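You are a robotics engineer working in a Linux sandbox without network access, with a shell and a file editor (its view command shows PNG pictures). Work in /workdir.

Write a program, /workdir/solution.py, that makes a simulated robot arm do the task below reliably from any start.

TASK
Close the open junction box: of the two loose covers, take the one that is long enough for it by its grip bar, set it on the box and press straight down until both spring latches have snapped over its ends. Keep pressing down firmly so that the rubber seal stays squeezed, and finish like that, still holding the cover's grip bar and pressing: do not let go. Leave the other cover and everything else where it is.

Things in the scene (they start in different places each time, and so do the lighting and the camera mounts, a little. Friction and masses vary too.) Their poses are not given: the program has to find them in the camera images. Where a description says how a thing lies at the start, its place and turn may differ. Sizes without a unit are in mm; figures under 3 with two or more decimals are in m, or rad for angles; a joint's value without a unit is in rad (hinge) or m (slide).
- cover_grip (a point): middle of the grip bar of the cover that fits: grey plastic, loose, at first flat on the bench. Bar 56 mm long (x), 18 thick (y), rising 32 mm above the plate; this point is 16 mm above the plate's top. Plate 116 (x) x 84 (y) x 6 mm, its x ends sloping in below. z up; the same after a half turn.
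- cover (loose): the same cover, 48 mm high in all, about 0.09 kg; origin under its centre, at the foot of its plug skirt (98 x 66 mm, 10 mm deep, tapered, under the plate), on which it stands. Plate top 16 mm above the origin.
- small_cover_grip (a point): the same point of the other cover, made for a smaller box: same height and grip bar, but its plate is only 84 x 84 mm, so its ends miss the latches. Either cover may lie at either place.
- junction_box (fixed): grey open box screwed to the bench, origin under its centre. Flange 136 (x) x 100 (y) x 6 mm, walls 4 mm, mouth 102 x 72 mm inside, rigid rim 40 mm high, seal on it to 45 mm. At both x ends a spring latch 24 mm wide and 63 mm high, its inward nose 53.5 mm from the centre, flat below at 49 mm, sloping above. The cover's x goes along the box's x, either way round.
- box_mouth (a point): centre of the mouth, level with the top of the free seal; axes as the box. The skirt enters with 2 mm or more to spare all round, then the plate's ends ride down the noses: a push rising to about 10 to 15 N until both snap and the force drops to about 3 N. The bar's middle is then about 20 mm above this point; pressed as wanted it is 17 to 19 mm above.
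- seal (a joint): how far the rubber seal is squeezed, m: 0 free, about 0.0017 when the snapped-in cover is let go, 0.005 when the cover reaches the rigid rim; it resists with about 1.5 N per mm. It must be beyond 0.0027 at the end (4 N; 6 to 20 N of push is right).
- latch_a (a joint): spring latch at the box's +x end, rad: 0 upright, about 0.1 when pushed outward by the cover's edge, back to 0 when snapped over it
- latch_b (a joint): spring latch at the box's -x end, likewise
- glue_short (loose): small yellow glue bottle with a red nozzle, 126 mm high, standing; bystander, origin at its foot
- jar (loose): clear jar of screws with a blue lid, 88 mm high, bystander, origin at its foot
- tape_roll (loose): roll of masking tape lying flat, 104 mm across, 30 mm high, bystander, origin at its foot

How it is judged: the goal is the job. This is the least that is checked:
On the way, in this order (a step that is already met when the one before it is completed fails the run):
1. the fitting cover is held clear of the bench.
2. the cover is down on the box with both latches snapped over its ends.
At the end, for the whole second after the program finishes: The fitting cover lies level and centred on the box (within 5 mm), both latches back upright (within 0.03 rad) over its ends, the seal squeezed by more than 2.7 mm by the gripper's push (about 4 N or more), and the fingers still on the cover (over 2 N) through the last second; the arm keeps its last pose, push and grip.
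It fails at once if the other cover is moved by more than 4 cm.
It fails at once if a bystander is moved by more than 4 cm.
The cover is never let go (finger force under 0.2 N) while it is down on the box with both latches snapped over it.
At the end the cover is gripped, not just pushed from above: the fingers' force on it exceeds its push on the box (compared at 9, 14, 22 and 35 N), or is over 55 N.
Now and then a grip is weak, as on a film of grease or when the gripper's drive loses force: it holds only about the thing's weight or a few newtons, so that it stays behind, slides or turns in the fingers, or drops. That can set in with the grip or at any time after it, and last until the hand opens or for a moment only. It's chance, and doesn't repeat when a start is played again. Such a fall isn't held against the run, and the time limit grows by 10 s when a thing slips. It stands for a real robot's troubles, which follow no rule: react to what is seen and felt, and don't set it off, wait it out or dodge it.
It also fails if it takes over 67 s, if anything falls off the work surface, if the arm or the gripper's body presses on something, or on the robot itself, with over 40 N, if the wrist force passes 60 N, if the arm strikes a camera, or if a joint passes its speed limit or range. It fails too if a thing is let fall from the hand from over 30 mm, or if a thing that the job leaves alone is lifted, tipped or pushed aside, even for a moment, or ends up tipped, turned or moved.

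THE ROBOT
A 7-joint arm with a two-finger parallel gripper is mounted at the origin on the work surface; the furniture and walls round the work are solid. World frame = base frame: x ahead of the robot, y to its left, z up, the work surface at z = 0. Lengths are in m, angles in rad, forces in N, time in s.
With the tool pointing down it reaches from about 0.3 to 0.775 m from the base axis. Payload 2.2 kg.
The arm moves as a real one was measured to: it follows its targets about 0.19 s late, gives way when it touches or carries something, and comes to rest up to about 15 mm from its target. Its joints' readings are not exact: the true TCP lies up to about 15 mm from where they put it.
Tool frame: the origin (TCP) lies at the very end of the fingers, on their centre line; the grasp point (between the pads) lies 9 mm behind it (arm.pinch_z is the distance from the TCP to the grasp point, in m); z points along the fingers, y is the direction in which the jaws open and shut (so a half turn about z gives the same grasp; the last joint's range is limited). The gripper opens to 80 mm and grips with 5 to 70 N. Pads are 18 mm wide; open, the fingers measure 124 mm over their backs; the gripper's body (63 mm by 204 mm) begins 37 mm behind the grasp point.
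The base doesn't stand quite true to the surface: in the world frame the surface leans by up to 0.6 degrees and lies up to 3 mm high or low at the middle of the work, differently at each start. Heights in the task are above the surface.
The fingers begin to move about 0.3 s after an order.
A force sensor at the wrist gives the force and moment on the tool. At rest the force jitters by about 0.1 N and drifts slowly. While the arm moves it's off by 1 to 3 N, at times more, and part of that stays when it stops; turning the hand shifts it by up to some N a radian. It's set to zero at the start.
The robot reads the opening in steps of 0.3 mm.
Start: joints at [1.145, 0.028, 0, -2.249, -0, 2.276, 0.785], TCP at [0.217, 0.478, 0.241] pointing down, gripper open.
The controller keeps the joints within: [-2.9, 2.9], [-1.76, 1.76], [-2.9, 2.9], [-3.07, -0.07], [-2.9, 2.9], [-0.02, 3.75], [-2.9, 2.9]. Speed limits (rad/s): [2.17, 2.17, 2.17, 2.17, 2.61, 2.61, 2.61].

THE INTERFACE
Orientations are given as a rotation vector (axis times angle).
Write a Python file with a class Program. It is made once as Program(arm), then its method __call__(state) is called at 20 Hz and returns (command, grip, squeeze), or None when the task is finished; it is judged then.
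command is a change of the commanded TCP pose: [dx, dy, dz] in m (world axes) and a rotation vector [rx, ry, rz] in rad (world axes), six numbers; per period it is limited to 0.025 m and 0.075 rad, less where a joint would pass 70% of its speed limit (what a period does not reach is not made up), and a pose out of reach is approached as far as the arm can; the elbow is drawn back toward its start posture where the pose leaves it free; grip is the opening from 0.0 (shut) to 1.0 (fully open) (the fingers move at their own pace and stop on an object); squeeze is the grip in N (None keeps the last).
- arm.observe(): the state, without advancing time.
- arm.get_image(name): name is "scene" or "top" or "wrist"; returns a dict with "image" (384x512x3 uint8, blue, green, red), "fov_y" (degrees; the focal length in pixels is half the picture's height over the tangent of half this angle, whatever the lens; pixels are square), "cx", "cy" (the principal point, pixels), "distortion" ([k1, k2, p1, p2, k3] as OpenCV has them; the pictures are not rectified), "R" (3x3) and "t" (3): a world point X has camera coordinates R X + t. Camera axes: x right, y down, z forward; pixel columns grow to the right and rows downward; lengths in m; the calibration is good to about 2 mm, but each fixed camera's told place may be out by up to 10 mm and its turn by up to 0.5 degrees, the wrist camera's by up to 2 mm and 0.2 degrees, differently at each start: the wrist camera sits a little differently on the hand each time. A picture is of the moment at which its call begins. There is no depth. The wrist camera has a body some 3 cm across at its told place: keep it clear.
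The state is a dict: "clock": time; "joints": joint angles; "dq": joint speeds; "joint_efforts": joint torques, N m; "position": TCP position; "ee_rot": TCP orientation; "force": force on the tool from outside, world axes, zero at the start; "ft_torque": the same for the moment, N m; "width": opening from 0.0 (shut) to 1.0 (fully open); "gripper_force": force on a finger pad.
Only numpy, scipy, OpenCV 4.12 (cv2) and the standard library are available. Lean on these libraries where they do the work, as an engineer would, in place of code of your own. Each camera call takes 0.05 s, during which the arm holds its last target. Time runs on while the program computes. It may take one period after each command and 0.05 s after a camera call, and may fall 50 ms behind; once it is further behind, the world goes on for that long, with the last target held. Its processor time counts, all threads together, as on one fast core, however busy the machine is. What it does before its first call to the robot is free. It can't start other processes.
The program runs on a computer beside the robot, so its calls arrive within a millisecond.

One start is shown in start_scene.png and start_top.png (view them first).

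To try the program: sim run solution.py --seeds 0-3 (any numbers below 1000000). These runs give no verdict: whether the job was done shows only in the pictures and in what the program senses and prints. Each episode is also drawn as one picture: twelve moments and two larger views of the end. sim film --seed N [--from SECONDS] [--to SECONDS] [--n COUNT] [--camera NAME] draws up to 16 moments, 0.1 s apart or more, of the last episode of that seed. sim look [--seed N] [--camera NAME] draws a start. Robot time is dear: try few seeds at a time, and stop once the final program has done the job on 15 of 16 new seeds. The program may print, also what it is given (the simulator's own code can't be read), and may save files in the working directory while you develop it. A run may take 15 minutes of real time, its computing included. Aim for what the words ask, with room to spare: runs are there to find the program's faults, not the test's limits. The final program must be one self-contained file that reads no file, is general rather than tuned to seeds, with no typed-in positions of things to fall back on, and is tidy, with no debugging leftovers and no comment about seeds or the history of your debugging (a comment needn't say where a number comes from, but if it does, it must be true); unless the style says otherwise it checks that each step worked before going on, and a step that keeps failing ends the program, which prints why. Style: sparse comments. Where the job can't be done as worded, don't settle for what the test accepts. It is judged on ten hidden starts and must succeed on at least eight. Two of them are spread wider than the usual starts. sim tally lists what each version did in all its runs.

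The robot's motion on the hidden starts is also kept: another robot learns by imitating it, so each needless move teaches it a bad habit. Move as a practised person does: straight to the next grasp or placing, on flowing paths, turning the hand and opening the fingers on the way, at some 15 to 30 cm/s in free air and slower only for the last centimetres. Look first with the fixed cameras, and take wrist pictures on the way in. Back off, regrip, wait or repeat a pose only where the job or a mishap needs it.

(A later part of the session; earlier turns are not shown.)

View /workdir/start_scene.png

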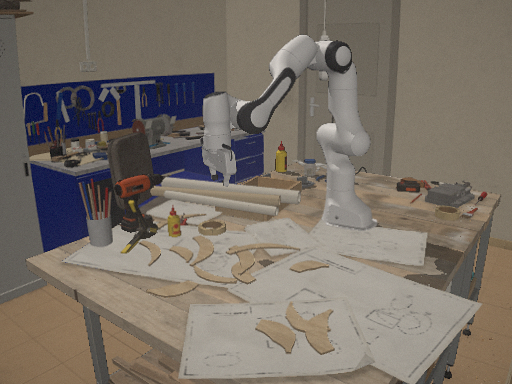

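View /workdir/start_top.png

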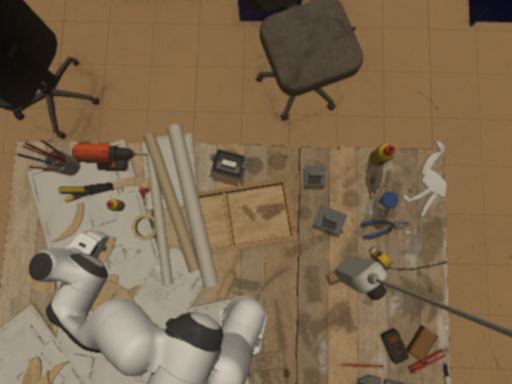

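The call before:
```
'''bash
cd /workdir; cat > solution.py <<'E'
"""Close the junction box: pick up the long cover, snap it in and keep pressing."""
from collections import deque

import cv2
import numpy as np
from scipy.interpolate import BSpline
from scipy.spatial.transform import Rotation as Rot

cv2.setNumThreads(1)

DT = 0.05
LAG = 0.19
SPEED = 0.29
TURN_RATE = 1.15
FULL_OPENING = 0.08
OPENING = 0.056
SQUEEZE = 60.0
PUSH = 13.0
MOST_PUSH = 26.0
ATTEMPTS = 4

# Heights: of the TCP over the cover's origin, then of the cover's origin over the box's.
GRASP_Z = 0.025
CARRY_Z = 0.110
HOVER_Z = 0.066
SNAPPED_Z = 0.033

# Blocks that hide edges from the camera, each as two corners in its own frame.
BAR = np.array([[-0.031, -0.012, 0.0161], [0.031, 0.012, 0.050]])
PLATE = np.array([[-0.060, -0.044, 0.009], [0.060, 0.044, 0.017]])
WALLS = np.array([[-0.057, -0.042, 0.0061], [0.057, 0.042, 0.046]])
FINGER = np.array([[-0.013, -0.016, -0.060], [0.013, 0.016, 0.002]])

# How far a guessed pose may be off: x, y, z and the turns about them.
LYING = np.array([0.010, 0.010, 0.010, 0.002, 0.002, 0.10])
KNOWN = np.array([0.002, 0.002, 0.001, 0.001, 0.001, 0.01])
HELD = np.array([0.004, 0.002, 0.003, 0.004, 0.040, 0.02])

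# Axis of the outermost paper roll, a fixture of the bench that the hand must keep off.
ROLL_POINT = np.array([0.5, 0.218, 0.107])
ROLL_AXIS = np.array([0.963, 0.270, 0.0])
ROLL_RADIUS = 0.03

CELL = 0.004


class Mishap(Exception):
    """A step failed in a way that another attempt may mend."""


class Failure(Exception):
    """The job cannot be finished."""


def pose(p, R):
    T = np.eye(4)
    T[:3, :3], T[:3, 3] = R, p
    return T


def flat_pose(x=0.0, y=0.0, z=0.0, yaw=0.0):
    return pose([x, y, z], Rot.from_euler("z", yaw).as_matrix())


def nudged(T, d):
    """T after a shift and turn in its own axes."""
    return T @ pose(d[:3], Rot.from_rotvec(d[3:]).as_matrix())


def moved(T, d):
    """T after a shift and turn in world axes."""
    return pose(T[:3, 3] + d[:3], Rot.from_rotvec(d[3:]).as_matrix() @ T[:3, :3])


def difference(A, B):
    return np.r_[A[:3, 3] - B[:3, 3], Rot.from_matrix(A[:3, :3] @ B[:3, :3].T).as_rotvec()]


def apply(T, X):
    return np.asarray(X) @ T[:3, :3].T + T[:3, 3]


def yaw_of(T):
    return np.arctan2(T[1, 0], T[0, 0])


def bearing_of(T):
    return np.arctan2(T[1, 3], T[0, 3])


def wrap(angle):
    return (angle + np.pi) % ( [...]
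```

View /workdir/m0.png

```text
seed 11: ran (17.57 s, 0.07 s of it while the program computed)
  peaks (forces smoothed over 0.04 s; joint_speed as a share of its limit): {'wrist_N': 19.14, 'joint_speed': 0.35}
    The cover is latched and held pressed.
    0.0 reach_for_cover/travel | 4.9 grasp | 6.0 carry/travel | 9.4 carry/settle | 10.9 press | 16.2 
seed 12: ran (15.9 s, 0.1 s of it while the program computed)
  peaks (forces smoothed over 0.04 s; joint_speed as a share of its limit): {'wrist_N': 26.34, 'joint_speed': 0.25}
    The cover is latched and held pressed.
    0.0 reach_for_cover/travel | 4.7 grasp | 5.8 carry/travel | 8.9 carry/settle | 9.2 press | 14.6 
seed 11 drawn, picture: /workdir/pics/film_23_11.png
seed 12 drawn, picture: /workdir/pics/film_23_12.png
2 run
1.88 box  q0.76 v1.00                                          [594.4  64.9   6.9] 77.3
3.38 cov  q0.97 v1.00                                          [ 370.8 -349.3    7.2] 80.5
3.73 cov  q1.00 v1.00                                          [ 367.7 -351.9    3. ] 80.4
4.03 cov  q1.00 v1.00                                          [ 367.1 -347.7    1.2] 80.6
4.38 cov  q1.00 v1.00                                          [ 368.6 -344.6    1. ] 80.8
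6.03 held q0.53 v0.53 [-0.4 -1.8 23.3] [-0.2 16.4  0.2]
6.47 held q0.97 v0.53 [-1.7 -0.3 20.1] [-0.2 16.5  0.6]
6.88 held q0.96 v0.54 [-1.9  0.2 19.6] [-0.2 15.7  0.1]
7.28 held q1.00 v0.55 [-1.9  0.2 19.5] [-0.2 15.5  0. ]
7.72 held q0.97 v0.55 [-1.8  0.3 19.3] [-0.2 15.3 -0. ]
8.12 held q0.96 v0.54 [-1.8  0.3 19.4] [-0.2 15.4  0. ]
8.38 held q1.00 v0.54 [-2.   0.3 19.4] [-0.2 15.3 -0.1]
8.38 box  q0.00 v0.41                                          [589.7  65.9   6.9] 77.3
8.62 held q0.96 v0.54 [-1.9  0.2 19.5] [-0.2 15.5  0. ]
8.62 box  q0.33 v0.44                                          [591.7  68.    6.7] 77.2
8.88 held q1.00 v0.55 [-1.9  0.2 19.5] [-0.2 15.5  0. ]
8.88 box  q0.43 v0.33                                          [592.8  68.2   6.6] 77.4
9.12 held q0.97 v0.55 [-1.9  0.2 19.5] [-0.2 15.5  0. ]
9.12 box  q0.27 v0.26                                          [593.7  68.5   6.6] 77.3
9.38 held q1.00 v0.55 [-1.9  0.2 19.5] [-0.1 15.5  0. ]
9.38 box  q0.40 v0.24                                          [593.9  68.9   6.6] 77.3
9.62 held q1.00 v0.55 [-1.9  0.2 19.5] [-0.1 15.4  0. ]
9.62 box  q0.40 v0.24                                          [593.8  69.    6.5] 77.2
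9.88 held q1.00 v0.55 [-1.9  0.2 19.5] [-0.1 15.4  0. ]
9.88 box  q0.27 v0.24                                          [594.1  68.8   6.5] 77.3
10.12 held q1.00 v0.55 [-1.9  0.2 19.5] [-0.1 15.4  0. ]
10.12 box  q0.25 v0.25                                          [593.9  69.    6.6] 77.2
10.38 held q1.00 v0.55 [-1.9  0.2 19.5] [-0.1 15.4  0. ]
10.38 box  q0.27 v0.24                                          [593.9  69.    6.6] 77.4
10.62 held q1.00 v0.55 [-1.9  0.2 19.5] [-0.1 15.4  0. ]
10.62 box  q0.27 v0.24                                          [593.9  68.7   6.5] 77.6
16.23 held q1.00 v0.55 [-1.7  0.5 19.6] [-0.1 14.8  0.3]
5.08 grasp        err [-0.  -1.7 -4.5] rel [0. 0. 0.] [0. 0. 0.] F [-0.1 -0.1 -0. ] M [ 4.1 -0.5 -0.1] w80.0 g0
5.17 grasp        err [ 0.2 -2.  -5.1] rel [0. 0. 0.] [0. 0. 0.] F [-0.1  0.2  0.2] M [ 4.  -0.4  0.1] w80.0 g0
5.28 grasp        err [ 0.4 -2.4 -4.8] rel [0. 0. 0.] [0. 0. 0.] F [ 0.2 -0.1  0.2] M [ 4.  -0.4  0. ] w73.9 g0
5.38 grasp        err [ 0.6 -2.7 -4.6] rel [0. 0. 0.] [0. 0. 0.] F [-0.   0.4  0.4] M [ 4.  -0.3  0. ] w64.4 g0
5.47 grasp        err [ 0.6 -2.9 -4.6] rel [0. 0. 0.] [0. 0. 0.] F [-0.1 -0.1  0.2] M [ 3.9 -0.3 -0. ] w54.6 g0
5.58 grasp        err [ 0.8 -2.8 -4.5] rel [0. 0. 0.] [0. 0. 0.] F [-0.1 -0.2  0.4] M [ 4.  -0.2 -0.1] w44.5 g0
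5.67 grasp        err [ 1.4 -2.3 -4.5] rel [0. 0. 0.] [0. 0. 0.] F [-0.   0.1 -0.2] M [ 4.  -0.3  0. ] w34.7 g0
5.78 grasp        err [ 2.1 -1.5 -4.4] rel [0. 0. 0.] [0. 0. 0.] F [-0.  -0.1  0.4] M [ 4.  -0.3 -0. ] w24.6 g0
5.88 grasp        err [ 2.9 -0.9 -4.2] rel [0. 0. 0.] [0. 0. 0.] F [ 0.2  0.1 -0.4] M [ 4.6 -0.2 -0. ] w17.6 g60
5.97 grasp        err [ 3.4 -0.6 -4.1] rel [0. 0. 0.] [0. 0. 0.] F [ 0.2  0.1 -0.5] M [ 4.5 -0.4 -0. ] w17.6 g60
6.12 carry/travel err [ 3.6 -0.5 -9.2] rel [-449.1  130.1   -5.8] [-0.   0.   3.4] F [ 0.2 -0.2 -0.5] M [ 4.4 -0.3  0. ] w17.6 g60
6.22 carry/travel err [  3.6  -0.7 -21.1] rel [-449.3  130.    -5.5] [-0.   0.   3.4] F [ 0.2  0.2 -1.1] M [ 4.7 -0.2 -0.1] w17.6 g60
6.33 carry/travel err [  4.4  -2.2 -37.7] rel [-450.6  128.9   -2.9] [-0.3  0.2  3.4] F [ 0.2 -0.2 -1.6] M [ 4.9  0.  -0. ] w17.6 g60
6.42 carry/travel err [  5.9  -4.5 -56.3] rel [-452.7  126.8    4.8] [-0.7  0.5  3.2] F [ 0.1  0.3 -2.2] M [ 4.8 -0.3  0.1] w17.6 g60
6.58 carry/travel err [  7.1  -9.  -60.7] rel [-453.3  120.9   30.1] [-0.7  0.8  1.8] F [ 0.1 -0.3 -1.2] M [ 4.5  0.1 -0.1] w17.6 g60
6.67 carry/travel err [ -0.9 -27.9 -57.3] rel [-453.1  118.5   51.8] [-0.7  0.8  1.6] F [ 0.3 -0.1 -1.5] M [ 4.5 -0.5  0. ] w17.6 g60
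6.78 carry/travel err [-13.1 -50.7 -39.1] rel [-450.9  117.4   75.4] [-0.4  0.7  1.9] F [-0.1 -1.  -0.8] M [ 3.   0.4 -0.1] w17.6 g60
6.88 carry/travel err [-21.3 -65.  -16.6] rel [-438.9  113.5   98.9] [-0.3  1.3  2.5] F [-0.5 -1.2  0.9] M [ 2.1  0.5 -0.2] w17.6 g60
7.03 carry/travel err [-19.  -55.2   3.3] rel [-400.7  105.   118.5] [-0.9  0.6  2.6] F [0.3 0.7 1. ] M [ 4.4 -0.7  0.1] w17.6 g60
7.12 carry/travel err [-23.3 -56.1   6.2] rel [-374.7  100.7  121.2] [-1.   0.2  2.6] F [-0.8  0.4  0.2] M [ 3.9  0.1 -0. ] w17.6 g60
7.22 carry/travel err [-26.8 -56.2   5. ] rel [-347.6   95.8  119.7] [-0.9 -0.1  2.4] F [ 0.1 -0.4 -0.5] M [ 3.6 -0.4 -0. ] w17.6 g60
7.38 carry/travel err [-24.4 -40.2   2.3] rel [-303.7   88.7  116.7] [-0.8 -0.2  2.2] F [ 0.5  1.5 -1.8] M [ 5.4 -0.6  0. ] w17.6 g60
7.47 carry/travel err [-29.3 -43.    2.7] rel [-279.7   84.6  116.8] [-0.8 -0.2  2.2] F [-0.3  0.4 -1.2] M [ 4.5 -0.2 -0. ] w17.6 g60
7.58 carry/travel err [-33.3 -48.5   5.1] rel [-258.7   79.9  118.5] [-0.9  0.   1.9] F [-0.9 -0.  -0.9] M [ 3.8  0.2 -0.2] w17.6 g60
7.67 carry/travel err [-34.4 -51.9   8.1] rel [-235.2   73.2  120.7] [-1.1  0.2  1.7] F [-0.7  0.5  0.3] M [ 3.6 -0.1 -0. ] w17.6 g60
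7.83 carry/travel err [-28.2 -40.1  10.1] rel [-195.    62.   122.2] [-1.2  0.4  1.4] F [1.1 0.9 0. ] M [ 5.1 -0.8  0. ] w17.6 g60
7.92 carry/travel err [-31.2 -44.3   9.7] rel [-172.    56.1  121.3] [-1.3  0.2  1.3] F [-0.8  0.2 -0.6] M [ 4.3 -0.3 -0. ] w17.6 g60
8.03 carry/travel err [-34.9 -50.1   8.9] rel [-150.8   50.4  120.1] [-1.2  0.   0.9] F [-0.5 -0.8 -0.7] M [ 3.6  0.  -0.1] w17.6 g60
8.12 carry/travel err [-36.7 -53.4   8.8] rel [-126.8   43.4  119.5] [-1.1 -0.3  0.6] F [ 0.1 -0.6 -0.9] M [ 3.5 -0.3  0. ] w17.6 g60
8.28 carry/travel err [-28.8 -38.9   9. ] rel [-87.8  32.1 119.2] [-1.1 -0.4  0.5] F [ 1.  -0.3 -0.1] M [ 4.8 -0.8  0.2] w17.6 g60
8.38 carry/travel err [-27.3 -35.7  10. ] rel [-66.1  25.9 118.2] [-1.1 -0.3  0.6] F [-0.7 -0.6 -0.6] M [ 4.1 -0.4  0.1] w17.6 g60
8.53 carry/travel err [-18.8 -21.6  12.3] rel [-36.6  16.7 116.6] [-1.  -0.3  0.5] F [ 0.4  0.6 -1.1] M [ 4.6 -0.9  0.1] w17.6 g60
8.62 carry/travel err [-15.5 -16.9  16.7] rel [-22.1  11.8 114.1] [-0.9 -0.4  0.3] F [-0.1  0.  -0.1] M [ 4.1 -0.5 -0. ] w17.6 g60
8.78 carry/travel err [-6.2 -3.6 19.5] rel [ -4.7   5.  107.9] [-0.8 -0.4  0.2] F [ 0.4  0.7 -0.1] M [ 4.6 -0.8  0.1] w17.6 g60
8.88 carry/travel err [-1.2  2.7 20.9] rel [  2.5   1.6 101.8] [-0.7 -0.3  0.1] F [1.1 0.1 0.4] M [ 4.5 -1.2  0.2] w17.6 g60
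9.03 carry/travel err [ 1.7  5.6 14. ] rel [ 5.9 -0.5 89. ] [-0.2  0.  -0. ] F [-0.1 -0.3 -0.7] M [ 4.4 -0.9  0.1] w17.6 g60
9.12 carry/travel err [ 1.8  5.5 10.9] rel [ 5.7 -0.4 81.1] [ 0.2  0.3 -0.1] F [-0.1 -0.6 -0.5] M [ 4.2 -1.1  0.1] w17.6 g60
9.28 carry/travel err [0.5 4.6 5.1] rel [ 4.4  0.8 71.7] [ 0.9  0.7 -0.2] F [ 0.1 -0.  -0.8] M [ 4.2 -1.2 -0. ] w17.6 g60
9.38 carry/settle err [0.  3.7 1.7] rel [ 3.3  1.1 67.7] [ 1.1  0.9 -0.3] F [-0.   0.4 -0.8] M [ 4.2 -1.1 -0. ] w17.6 g60
9.53 carry/settle err [ 0.6  2.2 -2. ] rel [ 2.   0.2 64. ] [ 1.   0.8 -0.3] F [ 0.  -0.1 -1.2] M [ 4.1 -1.2  0. ] w17.6 g60
9.62 carry/settle err [ 1.3  1.5 -2.8] rel [ 1.5 -0.6 63.2] [ 0.9  0.8 -0.4] F [ 0.   0.1 -0.8] M [ 4.1 -1.1 -0.1] w17.6 g60
9.78 carry/settle err [ 2.6  1.  -2.5] rel [ 1.3 -2.1 63.5] [ 0.6  0.6 -0.5] F [ 0.1  0.4 -0.3] M [ 4. -1.  0.] w17.6 g60
9.88 carry/settle err [ 3.4  0.8 -2.3] rel [ 1.4 -3.  63.7] [ 0.4  0.5 -0.5] F [ 0.1  0.4 -0.3] M [ 4. -1.  0.] w17.6 g60
10.03 carry/settle err [ 4.5  0.7 -2. ] rel [ 1.6 -4.2 64. ] [ 0.2  0.3 -0.5] F [-0.3  0.1 -0.4] M [ 4.  -1.1  0.1] w17.6 g60
10.12 carry/settle err [ 5.   0.7 -1.9] rel [ 1.6 -4.7 64.1] [ 0.1  0.3 -0.5] F [-0.2  0.5 -0.1] M [ 4. -1.  0.] w17.6 g60
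10.28 carry/settle err [ 5.   0.5 -2.4] rel [ 1.5 -4.8 63.6] [-0.1  0.2 -0.5] F [ 0.2  0.  -0.1] M [ 4.  -0.9  0.1] w17.6 g60
10.38 carry/settle err [ 4.6  0.4 -3. ] rel [ 1.3 -4.5 63. ] [-0.1  0.2 -0.5] F [ 0.2  0.3 -0.5] M [ 4.  -0.9  0. ] w17.6 g60
10.53 carry/settle err [ 3.9  0.2 -4.1] rel [ 1.  -3.8 61.9] [-0.1  0.1 -0.4] F [ 0.4  0.5 -0.6] M [ 3.9 -0.8  0.1] w17.6 g60
10.62 carry/settle err [ 3.3  0.1 -4.3] rel [ 0.8 -3.3 61.7] [-0.1  0.1 -0.4] F [ 0.3  0.  -0.6] M [ 4.  -0.9 -0.1] w17.6 g60
10.78 carry/settle err [ 2.3 -0.  -3.5] rel [ 0.4 -2.3 62.5] [-0.1  0.1 -0.4] F [-0.   0.1 -0.8] M [ 3.9 -0.9 -0.1] w17.6 g60
10.88 press        err [ 1.7 -0.1 -1.1] rel [ 0.3 -1.8 63.4] [-0.1  0.  -0.4] F [ 0.1  0.  -0.5] M [ 3.9 -0.9 -0. ] w17.6 g60
10.97 press        err [ 1.2 -0.2  3. ] rel [ 0.1 -1.2 64.5] [-0.1  0.  -0.4] F [ 0.4 -0.1 -0.5] M [ 3.9 -0.9 -0.1] w17.6 g60
11.07 press        err [ 0.6 -0.3  6.3] rel [-0.1 -0.7 64.8] [-0.1 -0.  -0.3] F [ 0.3 -0.2 -0.1] M [ 3.9 -0.8 -0.1] w17.6 g60
11.18 press        err [-0.2 -0.3  8.3] rel [-0.3  0.1 63.8] [-0.1 -0.1 -0.2] F [ 0.1  0.2 -0.5] M [ 4.  -0.9  0.1] w17.6 g60
11.28 press        err [-1.5 -0.3  9.8] rel [-0.6  1.3 62.3] [-0.1 -0.1 -0.1] F [ 0.4 -0.3 -0.5] M [ 3.9 -0.8 -0. ] w17.6 g60
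11.38 press        err [-2.8 -0.4 11.2] rel [-0.9  2.6 60.7] [-0.1 -0.2 -0.1] F [ 0.2  0.1 -0.2] M [ 3.9 -0.8 -0.1] w17.6 g60
11.47 press        err [-3.8 -0.3 12.4] rel [-1.1  3.6 58.9] [-0.  -0.2 -0. ] F [ 0.1  0.1 -0.4] M [ 3.9 -0.7 -0. ] w17.6 g60
11.57 press        err [-4.2 -0.3 12.6] rel [-1.1  4.  56.1] [-0.  -0.2  0.1] F [ 0.4 -0.  -0.5] M [ 3.9 -0.8  0. ] w17.6 g60
11.68 press        err [-4.4 -0.3 11.6] rel [-1.2  4.2 52.1] [-0.  -0.2  0.1] F [ 0.4  0.2 -0.6] M [ 3.9 -0.9 -0. ] w17.6 g60
11.78 press        err [-4.7 -0.2  9.8] rel [-1.1  4.6 47.3] [ 0.  -0.3  0.2] F [0.8 1.3 1.2] M [ 5.2 -1.2 -0. ] w17.6 g60
11.88 press        err [-4.6  1.4  9. ] rel [ 0.5  4.9 43.5] [-0.  -0.4  0.4] F [0.6 1.9 1.7] M [ 6.6 -1.3 -0.1] w17.6 g60
11.97 press        err [-4.1  3.4  8.3] rel [ 2.6  4.8 40.7] [-0.1 -0.5  0.5] F [0.5 2.6 2.1] M [ 6.7 -1.1 -0.1] w17.6 g60
12.07 press        err [-3.2  4.6  7.2] rel [ 4.   4.1 38.4] [-0.  -0.5  0.6] F [0.9 3.2 2.7] M [ 7.5 -0.9 -0.5] w17.6 g60
12.18 press        err [-2.1  5.3  6.6] rel [ 4.9  3.2 36.6] [-0.1 -0.5  0.6] F [-1.7  3.   5.7] M [ 5.1  4.3 -2.5] w17.6 g60
12.28 press        err [-2.1  5.3  7.5] rel [ 4.9  3.2 36.3] [-0.  -0.5  0.6] F [-1.9  2.7  5.1] M [ 5.5  4.1 -2.1] w17.6 g60
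12.38 press        err [-2.1  5.3  8.6] rel [ 4.9  3.2 36.3] [-0.  -0.5  0.5] F [-1.3  2.9  5.6] M [ 5.4  3.7 -1.8] w17.6 g60
12.47 press        err [-2.1  5.3  9.8] rel [ 4.9  3.3 36.2] [-0.  -0.5  0.5] F [-1.4  2.9  6.2] M [ 5.2  3.5 -1.7] w17.6 g60
12.57 press        err [-2.2  5.3 10.9] rel [ 4.8  3.3 36.2] [-0.  -0.5  0.5] F [-1.3  2.9  6.6] M [ 5.3  3.4 -1.7] w17.6 g60
12.68 press        err [-2.2  5.3 12. ] rel [ 4.8  3.3 36. ] [-0.  -0.4  0.5] F [-1.5  2.8  7.1] M [ 4.7  3.8 -2. ] w17.6 g60
12.78 press        err [-2.2  5.3 12.9] rel [ 4.8  3.3 35.7] [-0.  -0.4  0.4] F [-1.7  2.7  7.2] M [ 4.4  4.1 -2.1] w17.6 g60
12.88 press        err [-2.2  5.3 13.7] rel [ 4.8  3.3 35.3] [-0.  -0.4  0.4] F [-1.8  3.   8.1] M [ 4.   4.8 -2.4] w17.6 g60
12.97 press        err [-2.2  5.3 14.6] rel [ 4.8  3.3 35. ] [-0.  -0.4  0.4] F [-2.   3.2  8.9] M [ 3.6  5.5 -2.5] w17.6 g60
13.07 press        err [-2.2  5.3 15.7] rel [ 4.8  3.3 34.9] [-0.  -0.4  0.4] F [-2.2  3.   9. ] M [ 3.4  5.9 -2.6] w17.6 g60
13.18 press        err [-2.2  5.3 16.6] rel [ 4.8  3.3 34.6] [-0.  -0.4  0.4] F [-2.3  3.1  9.9] M [ 3.1  6.3 -2.9] w17.6 g60
13.28 press        err [-2.3  5.3 17.5] rel [ 4.8  3.4 34.3] [-0.  -0.4  0.4] F [-2.6  3.1 10.7] M [ 2.7  6.8 -3.1] w17.6 g60
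13.38 press        err [-2.3  5.3 18.5] rel [ 4.8  3.4 34.1] [-0.1 -0.4  0.3] F [-2.6  3.  10.9] M [ 2.5  7.3 -3.2] w17.6 g60
13.47 press        err [-2.3  5.4 19.5] rel [ 4.9  3.4 33.9] [-0.1 -0.4  0.3] F [-3.   3.1 11.5] M [ 2.   7.9 -3.4] w17.6 g60
13.57 press        err [-2.3  5.4 20.4] rel [ 4.9  3.4 33.6] [-0.1 -0.4  0.3] F [-3.1  3.  11.8] M [ 1.9  8.2 -3.6] w17.6 g60
13.68 press        err [-2.4  5.4 21.2] rel [ 4.9  3.5 33.2] [-0.1 -0.4  0.3] F [-2.4  2.1  7.4] M [ 4.   5.1 -3.3] w17.6 g60
13.78 press        err [-3.1  3.8 18.8] rel [ 3.2  3.9 29.6] [ 0.1 -0.3  0.1] F [-3.3  0.6  6.4] M [-1.1  6.5 -2. ] w17.6 g60
13.88 press        err [-3.5  3.5 16.9] rel [ 2.7  4.2 26.5] [ 0.1 -0.3  0.1] F [-6.7  2.1 13.4] M [-6.5 12.9 -4.2] w17.6 g60
13.97 press        err [-3.5  3.5 18.2] rel [ 2.7  4.2 26.6] [ 0.1 -0.2  0.2] F [-6.9  2.  12.9] M [-6.  14.1 -4.7] w17.6 g60
14.07 press        err [-3.5  3.5 19.4] rel [ 2.7  4.2 26.6] [ 0.1 -0.2  0.2] F [-7.1  1.9 13.4] M [-6.  14.4 -5. ] w17.6 g60
14.18 press        err [-3.5  3.5 20.5] rel [ 2.7  4.2 26.5] [ 0.1 -0.2  0.2] F [-7.5  2.1 14.1] M [-6.3 14.9 -5.1] w17.6 g60
14.28 press        err [-3.5  3.5 21.7] rel [ 2.7  4.2 26.5] [ 0.1 -0.1  0.2] F [-7.5  2.1 14.8] M [-6.5 15.2 -5.3] w17.6 g60
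14.38 press        err [-3.5  3.5 22.9] rel [ 2.7  4.2 26.5] [ 0.1 -0.1  0.2] F [-7.8  2.2 15.4] M [-6.8 15.5 -5.5] w17.6 g60
14.47 press        err [-3.5  3.5 24.1] rel [ 2.7  4.2 26.5] [ 0.1 -0.1  0.2] F [-7.8  2.3 16. ] M [-7.  15.7 -5.7] w17.6 g60
14.57 press        err [-3.5  3.5 25.2] rel [ 2.7  4.2 26.4] [ 0.1 -0.1  0.2] F [-8.3  2.  16.8] M [-7.2 16.1 -5.9] w17.6 g60
14.68 press        err [-3.6  3.5 26.4] rel [ 2.6  4.3 26.4] [ 0.1 -0.1  0.2] F [-7.7  2.3 17.2] M [-7.4 15.1 -5.7] w17.6 g60
14.78 press        err [-3.6  3.5 25.9] rel [ 2.6  4.3 26.3] [ 0.1 -0.   0.3] F [-7.6  2.3 17.7] M [-7.5 14.8 -5.9] w17.6 g60
14.88 press        err [-3.6  3.5 25.5] rel [ 2.6  4.3 26.3] [ 0.1 -0.   0.3] F [-7.4  2.4 17.7] M [-7.4 14.5 -5.9] w17.6 g60
14.97 press        err [-3.6  3.5 25.1] rel [ 2.6  4.3 26.3] [ 0.1 -0.   0.3] F [-7.2  2.3 17.3] M [-7.  14.5 -5.9] w17.6 g60
15.07 press        err [-3.6  3.5 24.7] rel [ 2.6  4.3 26.3] [0.1 0.  0.3] F [-7.4  2.3 17.3] M [-6.8 14.3 -6. ] w17.6 g60
15.18 press        err [-3.6  3.5 24.3] rel [ 2.6  4.3 26.3] [0.  0.  0.3] F [-7.3  2.4 16.9] M [-6.6 14.1 -5.8] w17.6 g60
15.28 press        err [-3.6  3.5 24. ] rel [ 2.6  4.3 26.3] [0.  0.  0.3] F [-7.   2.4 16.6] M [-6.5 13.7 -5.5] w17.6 g60
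15.38 press        err [-3.6  3.5 23.7] rel [ 2.6  4.3 26.3] [0.  0.  0.3] F [-6.7  2.4 16.1] M [-6.4 13.3 -5.5] w17.6 g60
15.47 press        err [-3.6  3.5 23.4] rel [ 2.6  4.3 26.3] [0.  0.  0.2] F [-6.8  2.4 16.2] M [-6.2 13.1 -5.4] w17.6 g60
15.57 press        err [-3.6  3.5 23.1] rel [ 2.6  4.3 26.4] [0.  0.  0.2] F [-6.7  2.3 16. ] M [-6.1 12.7 -5.1] w17.6 g60
15.68 press        err [-3.6  3.5 22.8] rel [ 2.6  4.3 26.4] [0.  0.  0.2] F [-6.4  2.4 15.8] M [-5.9 12.4 -5. ] w17.6 g60
15.78 press        err [-3.6  3.5 22.6] rel [ 2.6  4.3 26.4] [0.  0.  0.2] F [-6.4  2.2 15.4] M [-5.7 12.1 -4.8] w17.6 g60
15.88 press        err [-3.6  3.5 22.4] rel [ 2.6  4.3 26.4] [0.  0.  0.2] F [-6.1  2.2 15.4] M [-5.7 11.9 -4.8] w17.6 g60
15.97 press        err [-3.6  3.5 22.1] rel [ 2.6  4.3 26.4] [0.  0.  0.2] F [-6.   2.4 15.2] M [-5.5 11.6 -4.6] w17.6 g60
16.07 press        err [-3.6  3.5 21.9] rel [ 2.6  4.3 26.4] [0.  0.  0.2] F [-6.   2.5 15. ] M [-5.4 11.3 -4.6] w17.6 g60
16.18 press        err [-3.6  3.5 21.7] rel [ 2.6  4.3 26.4] [0.  0.  0.2] F [-5.9  2.5 14.8] M [-5.3 11.2 -4.3] w17.6 g60
```

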